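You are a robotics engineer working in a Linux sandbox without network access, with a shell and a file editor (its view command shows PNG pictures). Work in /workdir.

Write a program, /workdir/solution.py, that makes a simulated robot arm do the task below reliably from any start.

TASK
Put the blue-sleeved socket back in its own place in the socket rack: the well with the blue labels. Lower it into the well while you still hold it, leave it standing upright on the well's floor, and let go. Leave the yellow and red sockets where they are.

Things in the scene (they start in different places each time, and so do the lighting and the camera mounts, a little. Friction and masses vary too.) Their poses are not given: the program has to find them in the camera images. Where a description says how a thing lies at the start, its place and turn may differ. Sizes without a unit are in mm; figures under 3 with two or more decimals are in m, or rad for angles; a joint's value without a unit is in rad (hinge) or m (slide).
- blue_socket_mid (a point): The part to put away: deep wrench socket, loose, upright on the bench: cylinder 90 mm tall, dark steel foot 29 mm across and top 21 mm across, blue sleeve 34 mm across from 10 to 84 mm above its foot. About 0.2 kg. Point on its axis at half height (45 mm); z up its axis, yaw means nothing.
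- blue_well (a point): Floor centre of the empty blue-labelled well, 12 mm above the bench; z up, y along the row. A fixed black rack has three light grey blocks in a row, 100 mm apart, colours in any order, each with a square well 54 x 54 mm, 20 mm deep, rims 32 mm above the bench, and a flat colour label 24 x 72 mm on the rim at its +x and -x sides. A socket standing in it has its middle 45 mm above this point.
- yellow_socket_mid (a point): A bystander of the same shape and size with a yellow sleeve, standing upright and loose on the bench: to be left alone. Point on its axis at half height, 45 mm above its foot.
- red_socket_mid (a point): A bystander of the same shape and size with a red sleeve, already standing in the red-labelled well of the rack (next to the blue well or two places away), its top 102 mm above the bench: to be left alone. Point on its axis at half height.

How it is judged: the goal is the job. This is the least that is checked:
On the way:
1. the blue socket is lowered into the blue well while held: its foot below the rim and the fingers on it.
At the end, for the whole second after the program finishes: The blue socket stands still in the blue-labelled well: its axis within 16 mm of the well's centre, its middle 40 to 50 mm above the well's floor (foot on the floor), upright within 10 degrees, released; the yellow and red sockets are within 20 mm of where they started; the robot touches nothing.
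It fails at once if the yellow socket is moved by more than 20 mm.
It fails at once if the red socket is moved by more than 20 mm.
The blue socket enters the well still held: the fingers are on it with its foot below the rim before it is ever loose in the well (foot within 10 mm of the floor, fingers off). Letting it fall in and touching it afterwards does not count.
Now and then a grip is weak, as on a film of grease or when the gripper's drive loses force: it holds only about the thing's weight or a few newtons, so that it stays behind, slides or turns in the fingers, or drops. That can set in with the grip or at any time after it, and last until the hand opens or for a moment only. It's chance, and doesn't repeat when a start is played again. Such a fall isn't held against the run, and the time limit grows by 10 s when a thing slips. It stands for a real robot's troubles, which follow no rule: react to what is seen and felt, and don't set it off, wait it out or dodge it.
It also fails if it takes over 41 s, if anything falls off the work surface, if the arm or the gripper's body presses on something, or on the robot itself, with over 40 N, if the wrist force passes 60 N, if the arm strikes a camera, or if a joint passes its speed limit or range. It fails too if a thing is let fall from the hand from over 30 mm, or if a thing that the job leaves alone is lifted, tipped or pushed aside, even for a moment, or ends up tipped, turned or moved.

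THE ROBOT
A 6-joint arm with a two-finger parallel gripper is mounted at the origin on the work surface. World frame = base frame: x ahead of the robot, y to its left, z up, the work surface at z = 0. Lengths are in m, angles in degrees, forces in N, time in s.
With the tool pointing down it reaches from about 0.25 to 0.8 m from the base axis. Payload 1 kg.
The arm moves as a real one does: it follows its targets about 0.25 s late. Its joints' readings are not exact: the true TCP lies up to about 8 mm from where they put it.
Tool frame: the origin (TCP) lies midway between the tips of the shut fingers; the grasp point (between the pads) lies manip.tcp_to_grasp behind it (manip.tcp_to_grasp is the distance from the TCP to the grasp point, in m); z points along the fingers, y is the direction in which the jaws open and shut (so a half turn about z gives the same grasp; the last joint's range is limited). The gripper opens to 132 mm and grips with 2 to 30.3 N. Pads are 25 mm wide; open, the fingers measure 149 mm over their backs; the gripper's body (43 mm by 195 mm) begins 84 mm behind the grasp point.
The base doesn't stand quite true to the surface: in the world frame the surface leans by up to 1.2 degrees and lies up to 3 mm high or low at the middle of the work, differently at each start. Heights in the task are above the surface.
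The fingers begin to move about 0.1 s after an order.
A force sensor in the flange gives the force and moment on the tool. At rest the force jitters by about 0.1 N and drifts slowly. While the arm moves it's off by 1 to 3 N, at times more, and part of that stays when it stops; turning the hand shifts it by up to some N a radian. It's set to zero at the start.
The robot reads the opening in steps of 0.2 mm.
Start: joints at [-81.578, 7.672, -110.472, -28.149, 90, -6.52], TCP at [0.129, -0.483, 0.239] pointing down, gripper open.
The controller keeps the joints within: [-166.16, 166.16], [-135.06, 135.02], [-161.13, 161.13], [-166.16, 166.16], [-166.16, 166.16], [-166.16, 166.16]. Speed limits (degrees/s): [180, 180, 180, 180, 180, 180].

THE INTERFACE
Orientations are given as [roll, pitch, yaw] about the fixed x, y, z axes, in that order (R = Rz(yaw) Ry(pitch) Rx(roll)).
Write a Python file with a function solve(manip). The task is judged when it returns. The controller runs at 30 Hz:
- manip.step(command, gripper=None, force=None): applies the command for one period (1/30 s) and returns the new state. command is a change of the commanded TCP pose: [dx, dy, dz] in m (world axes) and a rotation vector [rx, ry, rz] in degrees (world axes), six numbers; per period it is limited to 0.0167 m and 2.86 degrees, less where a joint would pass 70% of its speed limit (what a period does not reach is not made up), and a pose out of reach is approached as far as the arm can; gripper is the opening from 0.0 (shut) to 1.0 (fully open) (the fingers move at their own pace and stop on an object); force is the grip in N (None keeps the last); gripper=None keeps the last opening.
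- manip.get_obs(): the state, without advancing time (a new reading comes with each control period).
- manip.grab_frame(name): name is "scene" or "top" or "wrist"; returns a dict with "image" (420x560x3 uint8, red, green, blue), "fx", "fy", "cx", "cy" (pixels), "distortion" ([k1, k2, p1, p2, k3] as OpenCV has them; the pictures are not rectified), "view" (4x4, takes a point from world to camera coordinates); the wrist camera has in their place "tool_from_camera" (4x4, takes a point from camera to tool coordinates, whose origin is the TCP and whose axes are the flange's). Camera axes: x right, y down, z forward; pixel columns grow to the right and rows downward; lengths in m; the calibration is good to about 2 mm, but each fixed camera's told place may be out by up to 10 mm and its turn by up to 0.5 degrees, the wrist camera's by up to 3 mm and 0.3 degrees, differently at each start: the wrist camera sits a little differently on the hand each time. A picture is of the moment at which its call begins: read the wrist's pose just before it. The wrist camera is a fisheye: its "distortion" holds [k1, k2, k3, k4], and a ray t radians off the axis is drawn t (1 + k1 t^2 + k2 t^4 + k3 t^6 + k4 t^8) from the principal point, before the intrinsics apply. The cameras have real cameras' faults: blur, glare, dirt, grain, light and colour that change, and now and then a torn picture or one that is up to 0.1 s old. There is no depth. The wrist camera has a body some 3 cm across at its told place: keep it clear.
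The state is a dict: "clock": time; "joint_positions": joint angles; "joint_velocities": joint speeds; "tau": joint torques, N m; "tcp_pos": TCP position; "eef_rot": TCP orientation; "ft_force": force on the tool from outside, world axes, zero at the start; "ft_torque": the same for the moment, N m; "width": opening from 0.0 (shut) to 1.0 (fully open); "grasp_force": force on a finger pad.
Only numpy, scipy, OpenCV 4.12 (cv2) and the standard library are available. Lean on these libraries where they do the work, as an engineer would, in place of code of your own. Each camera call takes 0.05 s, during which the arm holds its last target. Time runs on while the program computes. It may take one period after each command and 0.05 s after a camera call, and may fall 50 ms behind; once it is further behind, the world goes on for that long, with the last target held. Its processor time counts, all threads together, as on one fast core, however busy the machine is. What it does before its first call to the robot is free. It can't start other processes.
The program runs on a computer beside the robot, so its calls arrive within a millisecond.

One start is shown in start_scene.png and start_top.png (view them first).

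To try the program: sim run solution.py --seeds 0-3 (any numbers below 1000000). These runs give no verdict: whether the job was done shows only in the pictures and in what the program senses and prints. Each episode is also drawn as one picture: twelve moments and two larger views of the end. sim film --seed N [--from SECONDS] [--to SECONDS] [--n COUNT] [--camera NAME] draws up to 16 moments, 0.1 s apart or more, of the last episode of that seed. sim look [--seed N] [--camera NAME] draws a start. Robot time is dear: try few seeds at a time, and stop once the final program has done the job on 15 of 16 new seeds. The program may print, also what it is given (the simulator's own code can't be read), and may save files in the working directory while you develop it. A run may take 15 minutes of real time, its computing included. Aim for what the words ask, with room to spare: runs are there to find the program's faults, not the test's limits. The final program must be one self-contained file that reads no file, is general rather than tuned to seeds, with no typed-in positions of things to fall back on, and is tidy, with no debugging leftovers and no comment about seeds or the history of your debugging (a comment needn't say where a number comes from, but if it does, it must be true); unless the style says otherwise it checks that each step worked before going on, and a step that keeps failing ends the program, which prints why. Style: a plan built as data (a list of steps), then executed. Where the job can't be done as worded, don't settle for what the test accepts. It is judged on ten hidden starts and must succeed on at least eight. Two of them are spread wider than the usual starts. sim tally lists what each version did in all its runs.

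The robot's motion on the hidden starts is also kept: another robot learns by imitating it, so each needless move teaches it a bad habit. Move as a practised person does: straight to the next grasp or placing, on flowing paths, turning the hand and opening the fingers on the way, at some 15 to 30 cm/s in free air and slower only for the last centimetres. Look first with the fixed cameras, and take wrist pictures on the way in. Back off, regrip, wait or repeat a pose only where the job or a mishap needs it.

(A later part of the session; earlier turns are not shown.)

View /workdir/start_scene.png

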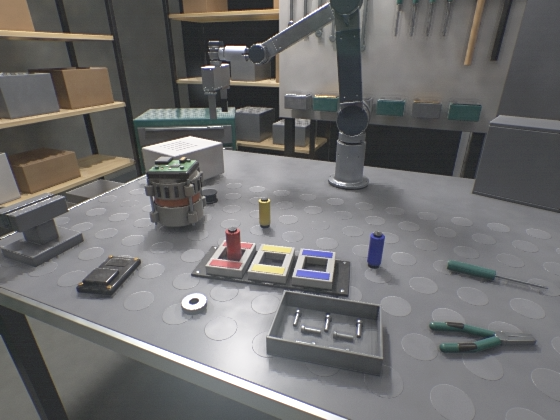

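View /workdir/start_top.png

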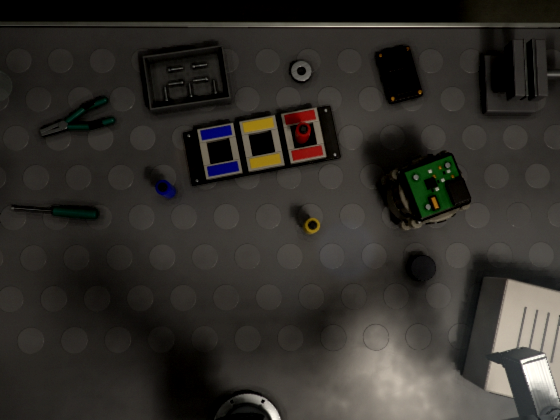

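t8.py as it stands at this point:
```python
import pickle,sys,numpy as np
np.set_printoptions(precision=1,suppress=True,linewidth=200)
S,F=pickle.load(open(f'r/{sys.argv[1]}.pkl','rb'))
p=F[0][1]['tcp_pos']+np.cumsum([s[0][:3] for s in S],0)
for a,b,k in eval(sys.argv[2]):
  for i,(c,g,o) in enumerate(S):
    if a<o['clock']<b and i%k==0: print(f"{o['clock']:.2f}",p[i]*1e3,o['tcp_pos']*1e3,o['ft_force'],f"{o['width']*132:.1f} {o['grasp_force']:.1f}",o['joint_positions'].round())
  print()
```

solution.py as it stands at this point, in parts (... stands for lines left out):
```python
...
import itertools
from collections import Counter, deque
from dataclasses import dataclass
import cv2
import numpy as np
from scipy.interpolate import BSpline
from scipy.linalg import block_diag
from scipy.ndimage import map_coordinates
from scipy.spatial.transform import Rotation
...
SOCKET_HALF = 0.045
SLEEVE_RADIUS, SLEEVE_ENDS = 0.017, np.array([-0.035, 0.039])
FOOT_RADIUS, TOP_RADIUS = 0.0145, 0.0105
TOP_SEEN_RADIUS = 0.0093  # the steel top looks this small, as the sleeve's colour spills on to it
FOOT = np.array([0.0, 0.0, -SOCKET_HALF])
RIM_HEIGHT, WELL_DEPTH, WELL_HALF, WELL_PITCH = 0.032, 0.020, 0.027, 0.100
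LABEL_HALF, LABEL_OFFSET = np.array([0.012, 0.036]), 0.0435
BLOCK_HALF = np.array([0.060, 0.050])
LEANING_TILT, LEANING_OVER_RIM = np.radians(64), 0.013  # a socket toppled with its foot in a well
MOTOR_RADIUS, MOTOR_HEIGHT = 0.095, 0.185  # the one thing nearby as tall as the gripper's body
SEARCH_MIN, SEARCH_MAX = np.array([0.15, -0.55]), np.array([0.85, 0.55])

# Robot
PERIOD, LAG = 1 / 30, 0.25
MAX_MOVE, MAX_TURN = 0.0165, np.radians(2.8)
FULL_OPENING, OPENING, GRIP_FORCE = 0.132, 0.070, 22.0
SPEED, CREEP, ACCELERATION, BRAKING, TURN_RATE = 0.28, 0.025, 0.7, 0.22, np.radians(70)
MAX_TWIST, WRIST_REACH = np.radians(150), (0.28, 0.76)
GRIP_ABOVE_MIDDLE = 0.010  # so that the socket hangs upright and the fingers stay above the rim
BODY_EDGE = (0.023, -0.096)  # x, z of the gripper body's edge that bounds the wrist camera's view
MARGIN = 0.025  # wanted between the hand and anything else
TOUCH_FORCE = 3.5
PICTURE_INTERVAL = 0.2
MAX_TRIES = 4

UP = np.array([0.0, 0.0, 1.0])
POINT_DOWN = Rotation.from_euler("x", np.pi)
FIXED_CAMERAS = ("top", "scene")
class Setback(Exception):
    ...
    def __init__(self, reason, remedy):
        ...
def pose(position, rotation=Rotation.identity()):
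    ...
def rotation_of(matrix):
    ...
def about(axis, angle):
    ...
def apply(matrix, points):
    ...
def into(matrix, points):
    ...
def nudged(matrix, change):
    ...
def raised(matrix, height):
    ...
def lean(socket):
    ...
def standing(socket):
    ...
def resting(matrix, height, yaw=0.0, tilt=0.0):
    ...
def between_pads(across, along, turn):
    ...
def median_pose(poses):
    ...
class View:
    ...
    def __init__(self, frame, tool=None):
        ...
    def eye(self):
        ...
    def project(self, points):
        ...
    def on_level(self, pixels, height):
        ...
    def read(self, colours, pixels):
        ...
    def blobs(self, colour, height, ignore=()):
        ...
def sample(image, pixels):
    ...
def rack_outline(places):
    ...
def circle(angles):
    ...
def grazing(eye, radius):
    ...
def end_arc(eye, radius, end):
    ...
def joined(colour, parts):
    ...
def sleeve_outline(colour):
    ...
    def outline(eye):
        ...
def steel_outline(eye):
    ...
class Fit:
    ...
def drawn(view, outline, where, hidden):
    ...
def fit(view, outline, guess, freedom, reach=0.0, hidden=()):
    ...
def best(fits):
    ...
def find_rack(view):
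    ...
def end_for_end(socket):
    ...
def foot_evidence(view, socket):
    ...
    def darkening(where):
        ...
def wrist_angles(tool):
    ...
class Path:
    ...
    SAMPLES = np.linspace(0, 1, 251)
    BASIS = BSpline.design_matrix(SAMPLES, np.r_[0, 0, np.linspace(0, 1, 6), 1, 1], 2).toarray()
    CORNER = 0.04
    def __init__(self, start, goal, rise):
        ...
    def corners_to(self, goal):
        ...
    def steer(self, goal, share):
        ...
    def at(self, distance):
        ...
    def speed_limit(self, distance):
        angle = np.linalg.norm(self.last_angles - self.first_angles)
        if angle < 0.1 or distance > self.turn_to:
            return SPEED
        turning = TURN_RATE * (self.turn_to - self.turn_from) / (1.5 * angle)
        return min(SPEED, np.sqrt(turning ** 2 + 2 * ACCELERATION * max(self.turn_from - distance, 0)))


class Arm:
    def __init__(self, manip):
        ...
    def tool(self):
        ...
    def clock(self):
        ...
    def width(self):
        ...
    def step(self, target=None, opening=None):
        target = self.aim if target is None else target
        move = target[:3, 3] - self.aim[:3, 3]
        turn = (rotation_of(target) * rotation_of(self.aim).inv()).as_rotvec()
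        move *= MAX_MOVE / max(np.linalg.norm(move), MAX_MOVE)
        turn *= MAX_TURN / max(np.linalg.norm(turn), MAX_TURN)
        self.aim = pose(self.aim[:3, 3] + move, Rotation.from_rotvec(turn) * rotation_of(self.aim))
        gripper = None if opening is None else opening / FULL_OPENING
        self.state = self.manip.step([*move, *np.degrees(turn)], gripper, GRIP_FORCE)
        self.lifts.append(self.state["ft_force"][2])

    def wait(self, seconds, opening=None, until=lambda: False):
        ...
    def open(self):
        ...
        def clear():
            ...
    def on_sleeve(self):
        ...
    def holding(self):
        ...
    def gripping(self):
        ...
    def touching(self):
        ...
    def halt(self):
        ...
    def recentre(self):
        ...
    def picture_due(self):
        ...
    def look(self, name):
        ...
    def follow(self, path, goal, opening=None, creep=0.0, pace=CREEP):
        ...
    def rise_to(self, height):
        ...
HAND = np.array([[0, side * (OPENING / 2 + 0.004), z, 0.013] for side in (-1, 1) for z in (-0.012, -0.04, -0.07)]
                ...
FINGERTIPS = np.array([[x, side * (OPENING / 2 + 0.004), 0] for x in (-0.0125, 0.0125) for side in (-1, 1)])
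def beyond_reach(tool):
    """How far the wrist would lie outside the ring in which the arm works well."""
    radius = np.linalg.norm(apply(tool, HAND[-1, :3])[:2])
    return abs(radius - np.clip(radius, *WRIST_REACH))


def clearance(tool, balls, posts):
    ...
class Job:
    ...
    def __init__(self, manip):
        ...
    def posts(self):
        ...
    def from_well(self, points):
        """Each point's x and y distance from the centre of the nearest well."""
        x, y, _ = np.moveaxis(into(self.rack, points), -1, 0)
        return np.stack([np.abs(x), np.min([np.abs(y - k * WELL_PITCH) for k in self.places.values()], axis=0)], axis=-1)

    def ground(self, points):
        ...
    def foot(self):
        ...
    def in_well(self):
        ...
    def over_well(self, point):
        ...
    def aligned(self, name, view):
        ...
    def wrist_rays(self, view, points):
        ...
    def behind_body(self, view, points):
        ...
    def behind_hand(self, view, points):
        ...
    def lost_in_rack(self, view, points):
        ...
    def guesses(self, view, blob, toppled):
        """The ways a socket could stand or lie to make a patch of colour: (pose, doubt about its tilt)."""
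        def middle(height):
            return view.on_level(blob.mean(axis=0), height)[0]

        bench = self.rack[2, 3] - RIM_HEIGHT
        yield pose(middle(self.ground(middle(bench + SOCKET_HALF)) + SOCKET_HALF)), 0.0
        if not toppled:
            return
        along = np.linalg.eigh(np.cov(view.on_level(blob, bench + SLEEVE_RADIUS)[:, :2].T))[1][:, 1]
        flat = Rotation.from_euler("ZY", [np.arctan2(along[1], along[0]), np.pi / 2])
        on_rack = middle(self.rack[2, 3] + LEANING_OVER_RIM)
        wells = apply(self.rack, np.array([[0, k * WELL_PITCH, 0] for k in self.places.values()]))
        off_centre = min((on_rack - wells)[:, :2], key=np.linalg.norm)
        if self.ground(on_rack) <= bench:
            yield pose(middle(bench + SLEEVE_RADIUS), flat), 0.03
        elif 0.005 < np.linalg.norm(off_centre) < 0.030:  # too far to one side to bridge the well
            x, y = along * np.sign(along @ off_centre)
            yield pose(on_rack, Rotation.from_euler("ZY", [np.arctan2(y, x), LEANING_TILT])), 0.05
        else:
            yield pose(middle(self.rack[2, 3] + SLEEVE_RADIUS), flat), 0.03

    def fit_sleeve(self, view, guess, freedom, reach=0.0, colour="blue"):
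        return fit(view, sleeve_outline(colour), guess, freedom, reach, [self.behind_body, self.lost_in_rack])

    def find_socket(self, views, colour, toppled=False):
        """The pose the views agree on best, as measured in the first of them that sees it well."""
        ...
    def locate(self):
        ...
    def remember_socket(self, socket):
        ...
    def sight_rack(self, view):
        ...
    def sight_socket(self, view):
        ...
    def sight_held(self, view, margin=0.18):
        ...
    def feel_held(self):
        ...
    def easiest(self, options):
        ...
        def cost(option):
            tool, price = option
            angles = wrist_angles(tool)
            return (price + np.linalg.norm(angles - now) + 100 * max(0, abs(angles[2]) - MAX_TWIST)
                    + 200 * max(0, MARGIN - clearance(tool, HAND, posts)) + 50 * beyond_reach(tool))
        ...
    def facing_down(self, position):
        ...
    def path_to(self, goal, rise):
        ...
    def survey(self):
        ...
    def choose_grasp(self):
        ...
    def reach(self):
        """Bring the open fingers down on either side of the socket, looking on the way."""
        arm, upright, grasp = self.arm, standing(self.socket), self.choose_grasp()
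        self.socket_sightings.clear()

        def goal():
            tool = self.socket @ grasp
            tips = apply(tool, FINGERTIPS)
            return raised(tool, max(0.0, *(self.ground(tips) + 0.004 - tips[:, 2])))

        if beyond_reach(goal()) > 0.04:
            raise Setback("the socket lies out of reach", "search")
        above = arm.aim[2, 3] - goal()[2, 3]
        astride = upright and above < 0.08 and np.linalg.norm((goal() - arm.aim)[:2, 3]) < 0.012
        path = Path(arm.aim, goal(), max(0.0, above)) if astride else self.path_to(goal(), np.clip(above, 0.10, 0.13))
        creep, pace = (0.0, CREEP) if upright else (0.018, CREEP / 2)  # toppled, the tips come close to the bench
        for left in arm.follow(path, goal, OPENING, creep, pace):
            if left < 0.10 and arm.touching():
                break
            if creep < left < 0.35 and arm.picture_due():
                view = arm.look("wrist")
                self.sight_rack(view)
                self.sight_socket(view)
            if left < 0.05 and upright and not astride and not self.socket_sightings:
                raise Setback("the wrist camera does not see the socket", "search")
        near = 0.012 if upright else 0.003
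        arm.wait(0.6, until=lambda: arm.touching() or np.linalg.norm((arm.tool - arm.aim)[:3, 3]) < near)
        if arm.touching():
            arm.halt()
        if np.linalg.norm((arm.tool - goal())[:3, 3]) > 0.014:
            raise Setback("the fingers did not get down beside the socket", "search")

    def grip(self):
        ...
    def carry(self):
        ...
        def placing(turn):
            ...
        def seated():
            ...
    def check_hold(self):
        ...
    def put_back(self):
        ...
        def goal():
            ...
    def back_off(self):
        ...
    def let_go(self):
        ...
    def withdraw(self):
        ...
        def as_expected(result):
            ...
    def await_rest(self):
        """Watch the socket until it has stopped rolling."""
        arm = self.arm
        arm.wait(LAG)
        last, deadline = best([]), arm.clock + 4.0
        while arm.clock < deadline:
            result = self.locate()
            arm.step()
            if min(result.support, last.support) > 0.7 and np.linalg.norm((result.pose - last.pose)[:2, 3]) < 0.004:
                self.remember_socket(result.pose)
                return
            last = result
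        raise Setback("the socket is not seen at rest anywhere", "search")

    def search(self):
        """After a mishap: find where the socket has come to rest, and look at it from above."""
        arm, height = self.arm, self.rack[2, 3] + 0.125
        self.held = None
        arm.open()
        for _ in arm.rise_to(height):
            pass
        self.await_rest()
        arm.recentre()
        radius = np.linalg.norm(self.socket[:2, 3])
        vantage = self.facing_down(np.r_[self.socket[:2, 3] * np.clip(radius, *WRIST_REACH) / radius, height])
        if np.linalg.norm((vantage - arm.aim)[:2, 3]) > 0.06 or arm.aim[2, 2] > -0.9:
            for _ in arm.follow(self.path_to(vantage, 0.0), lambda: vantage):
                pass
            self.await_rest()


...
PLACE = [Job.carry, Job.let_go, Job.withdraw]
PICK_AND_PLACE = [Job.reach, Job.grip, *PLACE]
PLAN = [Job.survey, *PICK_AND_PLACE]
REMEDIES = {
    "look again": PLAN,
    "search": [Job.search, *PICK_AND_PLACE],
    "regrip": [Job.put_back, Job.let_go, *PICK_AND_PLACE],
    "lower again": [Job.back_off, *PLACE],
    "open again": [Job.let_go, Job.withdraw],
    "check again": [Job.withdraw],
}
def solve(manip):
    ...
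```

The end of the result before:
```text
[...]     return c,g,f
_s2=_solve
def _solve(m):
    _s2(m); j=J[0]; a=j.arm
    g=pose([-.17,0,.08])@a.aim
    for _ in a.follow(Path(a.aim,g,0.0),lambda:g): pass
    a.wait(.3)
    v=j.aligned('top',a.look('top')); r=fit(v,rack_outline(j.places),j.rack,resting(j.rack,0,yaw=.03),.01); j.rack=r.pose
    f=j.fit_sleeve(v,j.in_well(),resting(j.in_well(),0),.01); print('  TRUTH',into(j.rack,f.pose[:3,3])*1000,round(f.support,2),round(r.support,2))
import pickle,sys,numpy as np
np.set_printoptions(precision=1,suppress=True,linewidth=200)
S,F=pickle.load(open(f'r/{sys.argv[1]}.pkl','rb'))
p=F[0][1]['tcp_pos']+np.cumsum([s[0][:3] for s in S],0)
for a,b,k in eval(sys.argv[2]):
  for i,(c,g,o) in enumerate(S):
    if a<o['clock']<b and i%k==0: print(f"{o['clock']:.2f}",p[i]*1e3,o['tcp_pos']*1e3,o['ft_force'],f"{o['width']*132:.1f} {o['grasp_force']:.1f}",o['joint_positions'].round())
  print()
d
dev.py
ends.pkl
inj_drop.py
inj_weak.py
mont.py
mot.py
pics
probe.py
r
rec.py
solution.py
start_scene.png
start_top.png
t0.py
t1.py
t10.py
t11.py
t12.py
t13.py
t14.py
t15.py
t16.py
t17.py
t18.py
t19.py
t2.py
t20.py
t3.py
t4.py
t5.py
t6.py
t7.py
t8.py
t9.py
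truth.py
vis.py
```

```bash
cd /workdir && cp solution.py sol_bak.py && python - <<'E'
s=open('solution.py').read()
def rep(a,b):
    global s
    assert s.count(a)==1,a
    s=s.replace(a,b)
rep("MAX_TWIST, WRIST_REACH = np.radians(150), (0.28, 0.76)\n",
"""MAX_TWIST, TOOL_REACH = np.radians(150), (0.30, 0.76)
SHOULDER_HEIGHT, WRIST_ASIDE, WRIST_LINK, TOOL_LENGTH = 0.251, 0.057, 0.156, 0.216
ARM_SPAN = (0.15, 0.66)  # from the shoulder to the fourth joint, the elbow neither folded nor straight
""")
rep('''    """How far the wrist would lie outside the ring in which the arm works well."""
    radius = np.linalg.norm(apply(tool, HAND[-1, :3])[:2])
    return abs(radius - np.clip(radius, *WRIST_REACH))
''','''    """How much more the arm would have to stretch or fold than it does well."""
    x, y, z = apply(tool, -TOOL_LENGTH * UP)
    wrist = np.array([np.sqrt(max(x * x + y * y - WRIST_ASIDE ** 2, 0)), z - SHOULDER_HEIGHT])
    pitch = np.arctan2(tool[:2, 2] @ [x, y] / np.hypot(x, y), -tool[2, 2])
    span = np.linalg.norm(wrist - WRIST_LINK * np.array([np.cos(pitch), np.sin(pitch)]))
    return abs(span - np.clip(span, *ARM_SPAN))
''')
rep("+ 50 * beyond_reach(tool))","+ 300 * beyond_reach(tool))")
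rep("beyond_reach(goal()) > 0.04","beyond_reach(goal()) > 0.025")
rep("np.clip(radius, *WRIST_REACH) / radius","np.clip(radius, *TOOL_REACH) / radius")
rep("0.22, np.radians(70)","0.22, np.radians(70)")
rep('''            x, y = along * np.sign(along @ off_centre)
            yield pose(on_rack, Rotation.from_euler("ZY", [np.arctan2(y, x), LEANING_TILT])), 0.05
        else:
            yield pose(middle(self.rack[2, 3] + SLEEVE_RADIUS), flat), 0.03
''','''XX''')
rep('''        elif 0.005 < np.linalg.norm(off_centre) < 0.030:  # too far to one side to bridge the well
XX''','''            return
        yield pose(middle(self.rack[2, 3] + SLEEVE_RADIUS), flat), 0.03
        if np.linalg.norm(off_centre) < 0.035:
            for bearing in np.arctan2(*self.rack[1::-1, 0]) + np.radians(np.arange(0, 360, 45)):
                position = on_rack + LEANING_ASIDE * circle([bearing])[0] - [*off_centre, 0]
                yield pose(position, Rotation.from_euler("ZY", [bearing, LEANING_TILT])), 0.05
''')
rep("LEANING_TILT, LEANING_OVER_RIM = np.radians(64), 0.013  # a socket toppled with its foot in a well",
    "LEANING_TILT, LEANING_OVER_RIM, LEANING_ASIDE = np.radians(64), 0.013, 0.015  # toppled, its foot in a well")
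rep('''            self.await_rest()


# ----''','''            self.await_rest()


# ----''')
rep('''                self.remember_socket(result.pose)
                return
''','''                self.remember_socket(result.pose)
                arm.recentre()
                return
''')
rep('''        self.await_rest()
        arm.recentre()
''','''        self.await_rest()
''')
open('solution.py','w').write(s)
E
ls -t r/*.pkl | head -6; cat t20.py; sim tally | tail -30
```

```text
r/071223_4970.pkl
r/071144_3989.pkl
r/071141_7990.pkl
r/071126_5920.pkl
r/070827_8500.pkl
r/070814_5920.pkl
import pickle,numpy as np
from scipy.optimize import least_squares
from solution import *
Q=[];T=[]
for k in ('071144_3989','071141_7990','070752_4718','070827_8500','065723_4571'):
    for s in pickle.load(open(f'r/{k}.pkl','rb'))[0][::10]:
        o=s[2]; Q.append(np.radians(o['joint_positions'])); T.append(pose(o['tcp_pos'],Rotation.from_euler('xyz',o['eef_rot'],degrees=True)))
Q=np.array(Q);T=np.array(T)
def fk(p):
    d1,a2,a3,d4,d5,L=p; q1,q2,q3,q4=Q[:,:4].T; a=q2-q3; b=a+q4
    r=a2*np.sin(q2)+a3*np.sin(a)+d5*np.sin(b); z=d1+a2*np.cos(q2)+a3*np.cos(a)+d5*np.cos(b)
    return np.c_[r*np.cos(q1)-d4*np.sin(q1),r*np.sin(q1)+d4*np.cos(q1),z]+L*T[:,:3,2]
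r=least_squares(lambda p:(fk(p)-T[:,:3,3]).ravel(),[.2,.4,.4,.05,.1,.28]); print(r.x,np.abs(r.fun).max())
versions 1-1: 20 runs
version 2, dev.py: 3 runs, on seeds 0-2; peak wrist force 14 N, highest fall 0 mm, largest shift of a thing to be left alone 0 mm
version 3, dev.py: 4 runs, on seeds 0-3; peak wrist force 16 N, highest fall 0 mm, largest shift of a thing to be left alone 0 mm
version 4, dev.py: 4 runs, on seeds 4-7; peak wrist force 50 N, highest fall 41 mm, largest shift of a thing to be left alone 10 mm
version 5, dev.py: 2 runs, on seeds 4-5; peak wrist force 12 N, highest fall 45 mm, largest shift of a thing to be left alone 0 mm
version 6, dev.py: 4 runs, on seeds 8-11; peak wrist force 61 N, highest fall 94 mm, largest shift of a thing to be left alone 0 mm
version 7, dev.py: 4 runs, on seeds 8-11; peak wrist force 22 N, highest fall 92 mm, largest shift of a thing to be left alone 17 mm
version 8, dev.py: 8 runs, on seeds 12-19; peak wrist force 19 N, highest fall 13 mm, largest shift of a thing to be left alone 0 mm
version 9, dev.py: 8 runs, on seeds 12-15,20-23; peak wrist force 18 N, highest fall 0 mm, largest shift of a thing to be left alone 0 mm
version 10, dev.py: 4 runs, on seeds 24-27; peak wrist force 12 N, highest fall 0 mm, largest shift of a thing to be left alone 0 mm
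version 11, dev.py: 3 runs, on seeds 28-30; peak wrist force 8 N, highest fall 67 mm, largest shift of a thing to be left alone 0 mm
version 12, dev.py: 4 runs, on seeds 31-34; peak wrist force 14 N, highest fall 95 mm, largest shift of a thing to be left alone 55 mm
version 13, dev.py: 4 runs, on seeds 32-35; peak wrist force 14 N, highest fall 93 mm, largest shift of a thing to be left alone 48 mm
The program as it stands hasn't run.
```

```bash
cd /workdir && python - <<'E'
s=open('solution.py').read()
def rep(a,b):
    global s
    assert s.count(a)==1,a
    s=s.replace(a,b)
rep("        angle = np.linalg.norm(self.last_angles - self.first_angles)\n",
"        angle = np.linalg.norm((self.last_angles - self.first_angles) * [1.6, 1.6, 1])  # a tilt moves the whole arm\n")
rep('''        move *= MAX_MOVE / max(np.linalg.norm(move), MAX_MOVE)
        turn *= MAX_TURN / max(np.linalg.norm(turn), MAX_TURN)
''','''        sweep = np.linalg.norm(move) + np.hypot(TOOL_LENGTH, WRIST_LINK) * np.linalg.norm(turn[:2])
        excess = max(1.0, sweep / MAX_MOVE, np.linalg.norm(turn) / MAX_TURN)
        move, turn = move / excess, turn / excess
''')
open('solution.py','w').write(s)
E
(cat solution.py rec.py inj_drop.py; echo DELAY=0.85) > dev.py; sim run dev.py --seeds 32-35 | grep -v locate
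```

```text
seed 32: ran (21.64 s, 0.28 s of it while the program computed)
  peaks (forces smoothed over 0.04 s; joint_speed as a share of its limit): {'wrist_N': 26.51, 'joint_speed': 0.43}
  printed:
    5.8 s, carry: the socket left the fingers
    16.8 s, carry: the socket met something above the well's floor
    18.9 seated foot [ 3.9 -1.8 -1.7] slid [0. 0. 0.] gripped [ 8.1 -1.8 -2.1] F [-4.7 20.  22.3] clear -4
      final [0.88, 0.95] [ 3.4 -7.1 20.4] 1.0
    20.3 s: the blue socket stands in its well.
    rec 071452_3989 max|j6| 38
seed 33: ran (20.68 s, 0.2 s of it while the program computed)
  peaks (forces smoothed over 0.04 s; joint_speed as a share of its limit): {'wrist_N': 12.98, 'joint_speed': 0.48}
  printed:
    5.5 s, carry: the socket left the fingers
    17.8 seated foot [ -2.7   1.7 -25.8] slid [ 1.4 -0.5  1.9] gripped [ 5.9 -1.8 -3.7] F [-2.2  4.5 11.6] clear 34
      final [0.87] [ 4.8 -2.9 22.7] 0.74
    19.3 s: the blue socket stands in its well.
    rec 071451_5920 max|j6| 38
seed 34: ran (32.84 s, 0.46 s of it while the program computed)
  peaks (forces smoothed over 0.04 s; joint_speed as a share of its limit): {'wrist_N': 14.37, 'joint_speed': 0.33}
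  printed:
    6.3 s, carry: the socket left the fingers
    12.9 s, reach: the fingers did not get down beside the socket
    19.0 s, reach: the fingers did not get down beside the socket
    25.3 s, reach: the fingers did not get down beside the socket
    31.5 s, reach: the fingers did not get down beside the socket
    Giving up: reach failed 4 times.
    rec 071507_7990 max|j6| 28
seed 35: ran (18.4 s, 0.5 s of it while the program computed)
  peaks (forces smoothed over 0.04 s; joint_speed as a share of its limit): {'wrist_N': 6.07, 'joint_speed': 0.42}
  printed:
    5.5 s, carry: the socket left the fingers
    15.6 seated foot [  1.4  -0.2 -26. ] slid [0. 0. 0.] gripped [-2.1 -1.6  2.9] F [-2.2  2.2  5.4] clear 28
      final [0.85] [-0.7 -2.3 28.3] 0.94
    17.1 s: the blue socket stands in its well.
    rec 071449_4970 max|j6| 41
seed 32 drawn, picture: /workdir/pics/film_76_32.png
seed 33 drawn, picture: /workdir/pics/film_76_33.png
seed 34 drawn, picture: /workdir/pics/film_76_34.png
seed 35 drawn, picture: /workdir/pics/film_76_35.png
4 run
```

View /workdir/pics/film_76_32.png

```bash
cd /workdir && awk '$1>11' r/071452_3989.log | cut -c1-200; python t8.py 071452_3989 "[(13,19.2,3)]"
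```

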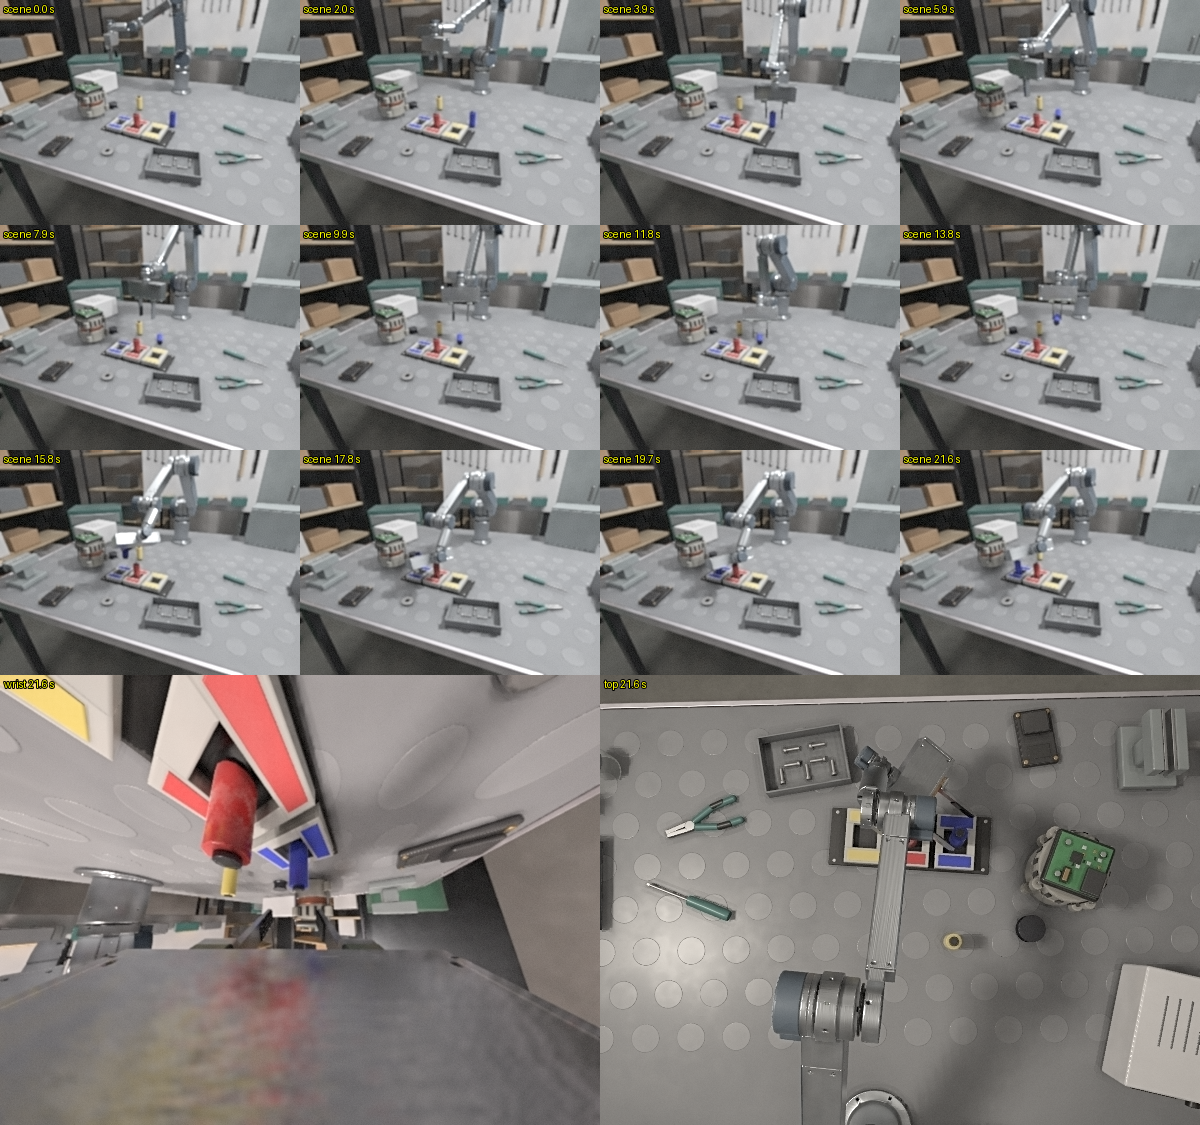

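```text
12.78 rack [ 611.7 -187.    28.8] ax[ 0.  -0.  57.3] raw [442.5 -23.5  16.7] sup [0.87] w 33.7 g 21.9 tcp [436.9 -27.4  11.5]
12.78   held [ 8.1 -1.8 -2.1] ax[-52.6  -0.  -22.7] raw [442.6 -23.6  16.7] sup [0.83] w 33.7 g 21.9 tcp [436.9 -27.4  11.5]
12.99   held [ 8.1 -1.8 -2.1] ax[-52.6  -0.  -22.7] raw [443.1 -23.7  32.9] sup [0.83] w 33.7 g 21.9 tcp [437.4 -27.6  27.7]
13.21   held [ 8.1 -1.8 -2.1] ax[-52.6  -0.  -22.7] raw [444.8 -24.3  75.3] sup [0.81] w 33.7 g 21.9 tcp [439.2 -28.2  70.1]
13.43   held [ 8.1 -1.8 -2.1] ax[-52.6  -0.  -22.7] raw [444.9 -25.7 109.2] sup [0.81] w 33.7 g 21.9 tcp [439.2 -29.5 104.1]
13.64   held [ 8.1 -1.8 -2.1] ax[-52.6  -0.  -22.7] raw [446.6 -31.5 127.2] sup [0.81] w 33.7 g 21.9 tcp [440.7 -35.4 122.3]
13.86 rack [ 611.7 -187.    28.8] ax[ 0.  -0.  57.3] raw [ 610.6 -187.1   28.1] sup [0.94] w 33.7 g 21.9 tcp [450.6 -45.1 135.4]
13.86   held [ 8.1 -1.8 -2.1] ax[-52.6  -0.  -22.7] raw [456.7 -41.  139.8] sup [0.81] w 33.7 g 21.9 tcp [450.6 -45.1 135.4]
14.07 rack [ 611.2 -187.    28.8] ax[ 0.  -0.  57.3] raw [ 610.5 -187.3   27.9] sup [0.95] w 33.7 g 21.9 tcp [463.1 -57.3 142.9]
14.07   held [ 8.1 -1.8 -2.1] ax[-52.6  -0.  -22.7] raw [469.6 -53.  146.6] sup [0.83] w 33.7 g 21.9 tcp [463.1 -57.3 142.9]
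14.29 rack [ 610.6 -187.1   28.1] ax[ 0.  -0.  57.3] raw [ 610.3 -187.4   27.8] sup [0.96] w 33.7 g 21.9 tcp [477.5 -70.7 149.9]
14.29   held [ 8.1 -1.8 -2.1] ax[-52.6  -0.  -22.7] raw [484.2 -66.1 152.6] sup [0.88] w 33.7 g 21.9 tcp [477.5 -70.7 149.9]
14.51 rack [ 610.5 -187.3   27.9] ax[ 0.  -0.  57.3] raw [ 610.1 -187.5   27.7] sup [0.98] w 33.7 g 21.9 tcp [491.5 -84.2 152.4]
14.51   held [ 8.1 -1.8 -2.1] ax[-52.6  -0.  -22.7] raw [498.4 -79.3 154. ] sup [0.86] w 33.7 g 21.9 tcp [491.5 -84.2 152.4]
14.72 rack [ 610.3 -187.4   27.8] ax[ 0.  -0.  57.3] raw [ 609.8 -187.7   27.7] sup [0.98] w 33.7 g 21.9 tcp [505.4 -97.9 153.3]
14.72   held [ 8.1 -1.8 -2.1] ax[-52.6  -0.  -22.7] raw [512.3 -92.7 153.5] sup [0.83] w 33.7 g 21.9 tcp [505.4 -97.9 153.3]
14.94 rack [ 610.1 -187.5   27.8] ax[ 0.  -0.  57.3] raw [ 609.7 -187.9   28.3] sup [1.0] w 33.7 g 21.9 tcp [ 519.5 -111.6  153.7]
14.94   held [ 8.1 -1.8 -2.1] ax[-52.6  -0.  -22.7] raw [ 526.1 -106.3  152.4] sup [0.79] w 33.7 g 21.9 tcp [ 519.5 -111.6  153.7]
15.16 rack [ 609.8 -187.7   27.8] ax[ 0.  -0.  57.3] raw [ 609.6 -188.    28.8] sup [1.0] w 33.7 g 21.9 tcp [ 533.6 -125.4  153.5]
15.16   held [ 8.1 -1.8 -2.1] ax[-52.6  -0.  -22.7] raw [ 539.6 -119.5  150.5] sup [0.72, 0.38, 0.31, 0.77, 0.71] w 33.7 g 21.9 tcp [ 533.6 -125.4  153.5]
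15.38 rack [ 609.8 -187.9   28.3] ax[ 0.  -0.  57.3] raw [ 609.8 -188.1   29.2] sup [0.98] w 33.7 g 21.9 tcp [ 547.7 -139.3  152.6]
15.38   held [ 8.1 -1.8 -2.1] ax[-52.6  -0.  -22.7] raw [ 553.2 -133.4  148.1] sup [0.68, 0.38, 0.29, 0.77, 0.62] w 33.7 g 21.9 tcp [ 547.7 -139.3  152.6]
15.59 rack [ 609.8 -188.    28.8] ax[ 0.  -0.  57.3] raw [ 609.9 -188.1   29.5] sup [0.95] w 33.7 g 21.9 tcp [ 561.8 -153.2  150.9]
15.59   held [ 8.1 -1.8 -2.1] ax[-52.6  -0.  -22.7] raw [ 566.4 -147.3  145.1] sup [0.62, 0.38, 0.26, 0.73, 0.65] w 33.7 g 21.9 tcp [ 561.8 -153.2  150.9]
15.81 rack [ 609.8 -188.    29.2] ax[ 0.  -0.  57.3] raw [ 610.1 -188.    29.9] sup [0.86] w 33.7 g 21.9 tcp [ 576.  -166.6  147.8]
15.81   held [ 8.1 -1.8 -2.1] ax[-52.6  -0.  -22.7] raw [ 579.2 -161.2  142.5] sup [0.83, 0.43, 0.33, 0.89, 0.75] w 33.7 g 21.9 tcp [ 576.  -166.6  147.8]
16.02 rack [ 609.9 -188.1   29.5] ax[ 0.  -0.  57.3] raw [ 610.5 -188.1   30.2] sup [0.83] w 33.7 g 21.9 tcp [ 590.1 -177.2  141.1]
16.02   held [ 8.1 -1.8 -2.1] ax[-52.6  -0.  -22.7] raw [ 592.6 -171.8  134.9] sup [0.86] w 33.7 g 21.9 tcp [ 590.1 -177.2  141.1]
16.24 rack [ 610.1 -188.1   29.9] ax[ 0.  -0.  57.3] raw [ 610.8 -188.2   30.5] sup [0.81] w 33.7 g 21.9 tcp [ 601.2 -186.1  128.9]
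16.24   held [ 8.1 -1.8 -2.1] ax[-52.6  -0.  -22.7] raw [ 603.  -180.5  122.4] sup [0.74, 0.38, 0.38, 0.82, 0.72] w 33.7 g 21.9 tcp [ 601.2 -186.1  128.9]
16.46 rack [ 610.5 -188.1   30.2] ax[ 0.  -0.  57.3] raw [ 611.  -188.1   30.3] sup [0.76] w 33.7 g 21.9 tcp [ 606.5 -191.5  111.1]
16.46   held [ 8.1 -1.8 -2.1] ax[-52.6  -0.  -22.7] raw [ 607.9 -185.9  104.5] sup [0.78, 0.41, 0.37, 0.77, 0.76] w 33.7 g 21.9 tcp [ 606.5 -191.5  111.1]
16.68 rack [ 610.8 -188.1   30.3] ax[ 0.  -0.  57.3] raw [ 611.3 -188.1   30.5] sup [0.71] w 33.7 g 21.9 tcp [ 607.6 -192.7   88.5]
16.68   held [ 8.1 -1.8 -2.1] ax[-52.6  -0.  -22.7] raw [ 608.9 -187.3   82.2] sup [0.84, 0.6, 0.31, 0.8, 0.85] w 33.7 g 21.9 tcp [ 607.6 -192.7   88.5]
16.82   held [ 8.1 -1.8 -2.1] ax[-52.6  -0.  -22.7] raw [ 612.4 -188.3   74.2] sup [0.71, 0.35, 0.32, 0.69, 0.64] w 33.7 g 31.9 tcp [ 611.2 -194.    81. ]
17.71 rack [ 611.  -188.1   30.5] ax[ 0.  -0.  57.3] raw [ 611.2 -188.1   30.7] sup [0.73] w 33.7 g 21.9 tcp [ 608.9 -193.3  100.3]
17.93 rack [ 611.2 -188.1   30.5] ax[ 0.  -0.  57.3] raw [ 611.2 -188.1   30.8] sup [0.73] w 33.7 g 21.9 tcp [ 608.7 -193.3  101.9]
17.93   held [ 8.1 -1.8 -2.1] ax[-52.6  -0.  -22.7] raw [ 609.8 -187.7   95.2] sup [0.81, 0.39, 0.24, 0.75, 0.74] w 33.7 g 21.9 tcp [ 608.7 -193.3  101.9]
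18.14 rack [ 611.2 -188.1   30.7] ax[ 0.  -0.  57.3] raw [ 611.1 -188.    39.1] sup [0.77] w 33.7 g 21.9 tcp [ 608.9 -193.3  119.9]
18.14   held [ 8.1 -1.8 -2.1] ax[-52.6  -0.  -22.7] raw [ 610.3 -188.   113.3] sup [0.79] w 33.7 g 21.9 tcp [ 608.9 -193.3  119.9]
18.36 rack [ 611.2 -188.1   30.7] ax[ 0.  -0.  57.3] raw [ 610.9 -188.    30.6] sup [0.78] w 33.7 g 21.9 tcp [ 611.4 -193.8  132.4]
18.36   held [ 8.1 -1.8 -2.1] ax[-52.6  -0.  -22.7] raw [ 612.9 -188.5  125.8] sup [0.79] w 33.7 g 21.9 tcp [ 611.4 -193.8  132.4]
18.57 rack [ 611.1 -188.    30.7] ax[ 0.  -0.  57.3] raw [ 611.  -188.    30.4] sup [0.74] w 33.7 g 21.9 tcp [ 610.5 -194.   107.8]
18.57   held [ 8.1 -1.8 -2.1] ax[-52.6  -0.  -22.7] raw [ 611.6 -188.4  101.1] sup [0.78, 0.41, 0.28, 0.73, 0.76] w 33.7 g 21.9 tcp [ 610.5 -194.   107.8]
18.79 rack [ 611.1 -188.    30.6] ax[ 0.  -0.  57.3] raw [ 611.4 -188.1   30.5] sup [0.71] w 33.7 g 21.9 tcp [ 609.8 -194.    84. ]
18.79   held [ 8.1 -1.8 -2.1] ax[-52.6  -0.  -22.7] raw [ 611.  -188.3   77.1] sup [0.76, 0.38, 0.32, 0.73, 0.64] w 33.7 g 21.9 tcp [ 609.8 -194.    84. ]
18.94   held [ 8.1 -1.8 -2.1] ax[-52.6  -0.  -22.7] raw [ 614.3 -189.8   73.9] sup [0.77, 0.43, 0.33, 0.72, 0.7] w 33.7 g 35.9 tcp [ 613.1 -195.3   80.6]
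13.11 [436.8 -26.9 102.3] [438.5 -27.9  50.5] [ 1.9  0.6 -1.9] 33.7 21.9 [ -18.   40. -144. -113.  104.  -35.]
13.21 [437.2 -27.3 111.9] [439.2 -28.2  70.1] [ 2.1  1.1 -3.2] 33.7 21.9 [ -18.   35. -145. -108.  104.  -35.]
13.36 [440.4 -30.4 124.9] [440.1 -28.8  97. ] [ 1.4  1.3 -1.5] 33.7 21.9 [ -18.   28. -145. -102.  104.  -35.]
13.51 [444.4 -34.2 132.2] [437.9 -31.4 111.5] [ 1.4  1.5 -2.6] 33.7 21.9 [ -18.   23. -145.  -96.  103.  -35.]
13.61 [452.3 -41.6 140.5] [439.9 -34.2 120.1] [ 0.8  1.4 -2.8] 33.7 21.9 [ -18.   20. -144.  -93.  102.  -34.]
13.76 [460.9 -49.8 145.8] [446.3 -40.3 130.7] [ 1.3  1.3 -2.2] 33.7 21.9 [ -17.   17. -142.  -87.  100.  -34.]
13.86 [467.8 -56.4 148.6] [450.6 -45.1 135.4] [ 0.9  1.2 -2.1] 33.7 21.9 [ -17.   16. -140.  -83.   98.  -34.]
14.01 [477.6 -65.7 151.1] [459.9 -53.4 141.6] [ 2.4  1.8 -1.3] 33.7 21.9 [ -15.   15. -137.  -77.   94.  -33.]
14.16 [484.2 -71.9 152.2] [468.5 -62.6 144.8] [ 1.4  1.4 -2.8] 33.7 21.9 [ -14.   15. -133.  -71.   89.  -33.]
14.26 [494.  -81.4 153.5] [475.7 -68.5 149.2] [ 1.5  1.4 -1.6] 33.7 21.9 [ -13.   15. -130.  -67.   87.  -32.]
14.41 [502.  -89.2 153.9] [485.7 -78.2 151.6] [ 2.1  1.7 -2.6] 33.7 21.9 [ -12.   16. -125.  -59.   82.  -32.]
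14.51 [510.3 -97.2 154.2] [491.5 -84.2 152.4] [ 1.8  2.3 -2.3] 33.7 21.9 [ -11.   17. -122.  -55.   79.  -32.]
14.66 [ 519.6 -106.2  154.3] [501.9 -93.7 153.2] [ 1.9  2.1 -2. ] 33.7 21.9 [ -10.   19. -117.  -48.   74.  -32.]
14.81 [ 526.7 -113.1  154.2] [ 510.7 -103.5  153.1] [ 2.3  2.4 -4. ] 33.7 21.9 [  -9.   22. -111.  -40.   69.  -32.]
14.91 [ 536.5 -122.6  153.9] [ 517.8 -109.5  153.8] [ 1.2  2.2 -3.2] 33.7 21.9 [  -9.   23. -108.  -35.   66.  -32.]
15.06 [ 544.5 -130.4  153.3] [ 527.5 -119.3  153.5] [ 2.5  2.2 -3.7] 33.7 21.9 [  -8.   27. -102.  -27.   61.  -33.]
15.16 [ 552.9 -138.5  152.4] [ 533.6 -125.4  153.5] [ 2.4  2.9 -3. ] 33.7 21.9 [ -7.  29. -98. -22.  59. -33.]
15.31 [ 562.5 -148.1  151.1] [ 544.1 -135.1  152.9] [ 3.7  3.2 -3.8] 33.7 21.9 [ -7.  32. -92. -14.  55. -34.]
15.46 [ 569.  -154.5  150.1] [ 553.3 -145.   151.9] [ 3.2  2.2 -4.1] 33.7 21.9 [ -7.  36. -85.  -6.  51. -34.]
15.56 [ 578.7 -163.9  147.7] [ 560.  -151.1  151.2] [ 2.2  2.7 -4.3] 33.7 21.9 [ -7.  39. -82.  -2.  49. -35.]
15.71 [ 587.4 -172.4  144. ] [ 570.  -160.9  149.4] [ 3.3  2.5 -4.9] 33.7 21.9 [ -7.  42. -76.   5.  45. -35.]
15.81 [ 593.9 -178.7  139.6] [ 576.  -166.6  147.8] [ 1.7  4.  -3.8] 33.7 21.9 [ -7.  45. -72.   9.  43. -36.]
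15.96 [ 601.5 -186.   131.2] [ 586.3 -174.4  143.5] [ 3.   3.3 -4.5] 33.7 21.9 [ -7.  48. -67.  14.  41. -36.]
16.11 [ 605.2 -189.6  123.8] [ 595.3 -180.8  136.9] [ 1.9  2.1 -4.7] 33.7 21.9 [ -7.  52. -62.  19.  39. -37.]
16.21 [ 608.  -192.3  110.9] [ 599.9 -184.8  131.1] [ 2.1  2.8 -4.6] 33.7 21.9 [ -7.  54. -60.  20.  38. -37.]
16.36 [ 608.4 -192.6   94.2] [ 604.9 -189.7  119.6] [ 2.3  2.2 -5.6] 33.7 21.9 [ -7.  56. -57.  22.  36. -37.]
16.46 [ 608.5 -192.6   83.9] [ 606.5 -191.5  111.1] [ 2.5  2.7 -3.7] 33.7 21.9 [ -7.  57. -57.  22.  36. -37.]
16.61 [ 608.8 -192.6   72.5] [ 607.2 -192.4   94.7] [ 2.3  2.8 -5. ] 33.7 21.9 [ -7.  59. -56.  21.  36. -37.]
16.76 [ 608.9 -192.6   68.2] [ 608.2 -192.9   81.5] [0.9 3.1 1.7] 33.7 27.0 [ -7.  60. -56.  20.  35. -37.]
16.91 [ 609.1 -192.6   80.7] [ 613.2 -194.4   81. ] [ 1.1  2.7 14.6] 33.7 31.9 [ -7.  61. -56.  19.  35. -38.]
17.01 [ 609.1 -192.6   92.7] [ 613.1 -194.4   81.1] [ 1.4  2.3 13.6] 33.7 31.2 [ -7.  61. -56.  20.  35. -38.]
17.11 [ 609.1 -192.6   98.4] [ 610.8 -193.9   82. ] [ 2.2  3.5 -3.1] 33.7 22.7 [ -7.  61. -56.  20.  35. -37.]
17.21 [ 609.1 -192.6  100.9] [ 609.  -193.5   85.6] [ 2.   2.8 -5.9] 33.7 21.9 [ -7.  60. -56.  21.  35. -37.]
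17.31 [ 609.1 -192.6  100.9] [ 608.6 -193.4   91.9] [ 1.9  2.9 -5.8] 33.7 21.9 [ -7.  60. -56.  22.  35. -37.]
17.41 [ 609.1 -192.6  100.9] [ 608.8 -193.4   96.7] [ 2.6  2.6 -5.2] 33.7 21.9 [ -7.  59. -56.  22.  35. -37.]
17.51 [ 609.1 -192.6  100.9] [ 609.  -193.4   99. ] [ 2.3  3.3 -5.4] 33.7 21.9 [ -7.  59. -56.  22.  35. -37.]
17.61 [ 609.1 -192.6  100.9] [ 609.  -193.4   99.9] [ 2.3  2.9 -5.2] 33.7 21.9 [ -7.  59. -56.  22.  35. -37.]
17.71 [ 609.1 -192.6  100.9] [ 608.9 -193.3  100.3] [ 2.2  2.5 -5.6] 33.7 21.9 [ -7.  59. -56.  22.  35. -37.]
17.86 [ 609.1 -192.6  112. ] [ 609.  -193.3  100.8] [ 2.3  2.8 -5.9] 33.7 21.9 [ -7.  59. -56.  22.  35. -37.]
18.01 [ 609.1 -192.6  127.2] [ 608.5 -193.3  106.7] [ 2.   2.7 -6.4] 33.7 21.9 [ -7.  59. -55.  23.  35. -37.]
18.11 [ 609.8 -192.6  138.6] [ 609.  -193.3  115.8] [ 2.6  3.3 -6.5] 33.7 21.9 [ -7.  58. -55.  24.  35. -37.]
18.26 [ 609.9 -192.6  113.9] [ 610.6 -193.5  131.7] [ 2.6  3.  -4.2] 33.7 21.9 [ -7.  57. -54.  25.  35. -37.]
18.36 [ 609.9 -192.6  100.5] [ 611.4 -193.8  132.4] [ 1.4  2.8 -4.7] 33.7 21.9 [ -7.  57. -55.  25.  35. -38.]
18.51 [ 609.9 -192.6   84.3] [ 611.4 -194.   117.3] [ 1.8  2.3 -4.7] 33.7 21.9 [ -7.  58. -55.  23.  35. -38.]
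18.66 [ 609.9 -192.6   76.7] [ 610.  -194.    96.6] [ 3.3  3.4 -5.9] 33.7 21.9 [ -7.  59. -56.  21.  35. -38.]
18.76 [ 609.8 -192.6   69.5] [ 609.7 -194.    86.7] [ 2.5  2.7 -4.8] 33.7 21.9 [ -7.  60. -56.  20.  35. -38.]
18.91 [ 609.8 -192.6   65.7] [ 612.5 -195.1   80.6] [ 1.4  2.6 21. ] 33.7 34.9 [ -7.  61. -57.  19.  35. -38.]
19.06 [ 609.8 -192.6   81.3] [ 614.  -195.5   80.6] [ 1.4  2.5 22.7] 33.7 36.1 [ -7.  61. -56.  18.  35. -38.]
19.16 [ 609.8 -192.6   81.3] [ 613.6 -195.6   81.1] [ 4.8 -0.3 19.5] 41.9 11.4 [ -7.  61. -56.  19.  35. -38.]
```

```bash
cd /workdir && python - <<'E'
s=open('solution.py').read()
def rep(a,b):
    global s
    assert s.count(a)==1,a
    s=s.replace(a,b)
rep("ARM_SPAN = (0.15, 0.66)","ARM_SPAN = (0.135, 0.66)")
rep('''        return np.stack([np.abs(x), np.min([np.abs(y - k * WELL_PITCH) for k in self.places.values()], axis=0)], axis=-1)
''','''        along = np.min([np.abs(y - k * WELL_PITCH) for k in self.places.values()], axis=0)
        return np.stack([np.abs(x), along], axis=-1)
''')
open('solution.py','w').write(s)
import re,collections
c=collections.Counter(re.findall(r'[A-Za-z_]\w+',s))
import ast
t=ast.parse(s)
for n in ast.walk(t):
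    nm=n.name if isinstance(n,(ast.FunctionDef,ast.ClassDef)) else n.id if isinstance(n,ast.Name) and isinstance(n.ctx,ast.Store) else None
    if nm and len(nm)>1 and c[nm]<2: print('unused',nm)
print([ (i+1,len(l)) for i,l in enumerate(s.split('\n')) if len(l)>120])
E
sed -n '/def guesses/,/def fit_sleeve/p' solution.py; sim run solution.py --seeds 100-103
```

```text
[]
    def guesses(self, view, blob, toppled):
        """The ways a socket could stand or lie to make a patch of colour: (pose, doubt about its tilt)."""
        def middle(height):
            return view.on_level(blob.mean(axis=0), height)[0]

        bench = self.rack[2, 3] - RIM_HEIGHT
        yield pose(middle(self.ground(middle(bench + SOCKET_HALF)) + SOCKET_HALF)), 0.0
        if not toppled:
            return
        along = np.linalg.eigh(np.cov(view.on_level(blob, bench + SLEEVE_RADIUS)[:, :2].T))[1][:, 1]
        flat = Rotation.from_euler("ZY", [np.arctan2(along[1], along[0]), np.pi / 2])
        on_rack = middle(self.rack[2, 3] + LEANING_OVER_RIM)
        wells = apply(self.rack, np.array([[0, k * WELL_PITCH, 0] for k in self.places.values()]))
        off_centre = min((on_rack - wells)[:, :2], key=np.linalg.norm)
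        if self.ground(on_rack) <= bench:
            yield pose(middle(bench + SLEEVE_RADIUS), flat), 0.03
            return
        yield pose(middle(self.rack[2, 3] + SLEEVE_RADIUS), flat), 0.03
        if np.linalg.norm(off_centre) < 0.035:
            for bearing in np.arctan2(*self.rack[1::-1, 0]) + np.radians(np.arange(0, 360, 45)):
                position = on_rack + LEANING_ASIDE * circle([bearing])[0] - [*off_centre, 0]
                yield pose(position, Rotation.from_euler("ZY", [bearing, LEANING_TILT])), 0.05

    def fit_sleeve(self, view, guess, freedom, reach=0.0, colour="blue"):
seed 100: ran (8.79 s, 0.24 s of it while the program computed)
  peaks (forces smoothed over 0.04 s; joint_speed as a share of its limit): {'wrist_N': 12.05, 'joint_speed': 0.28}
  printed:
    7.4 s: the blue socket stands in its well.
seed 101: ran (9.07 s, 0.24 s of it while the program computed)
  peaks (forces smoothed over 0.04 s; joint_speed as a share of its limit): {'wrist_N': 14.0, 'joint_speed': 0.27}
  printed:
    7.7 s: the blue socket stands in its well.
seed 102: ran (11.14 s, 0.24 s of it while the program computed)
  peaks (forces smoothed over 0.04 s; joint_speed as a share of its limit): {'wrist_N': 22.18, 'joint_speed': 0.29}
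  printed:
    4.8 s, carry: the grip weakened
    9.8 s: the blue socket stands in its well.
seed 103: ran (10.67 s, 0.25 s of it while the program computed)
  peaks (forces smoothed over 0.04 s; joint_speed as a share of its limit): {'wrist_N': 15.98, 'joint_speed': 0.23}
  printed:
    9.3 s: the blue socket stands in its well.
seed 100 drawn, picture: /workdir/pics/film_80_100.png
seed 101 drawn, picture: /workdir/pics/film_80_101.png
seed 102 drawn, picture: /workdir/pics/film_80_102.png
seed 103 drawn, picture: /workdir/pics/film_80_103.png
4 run
```

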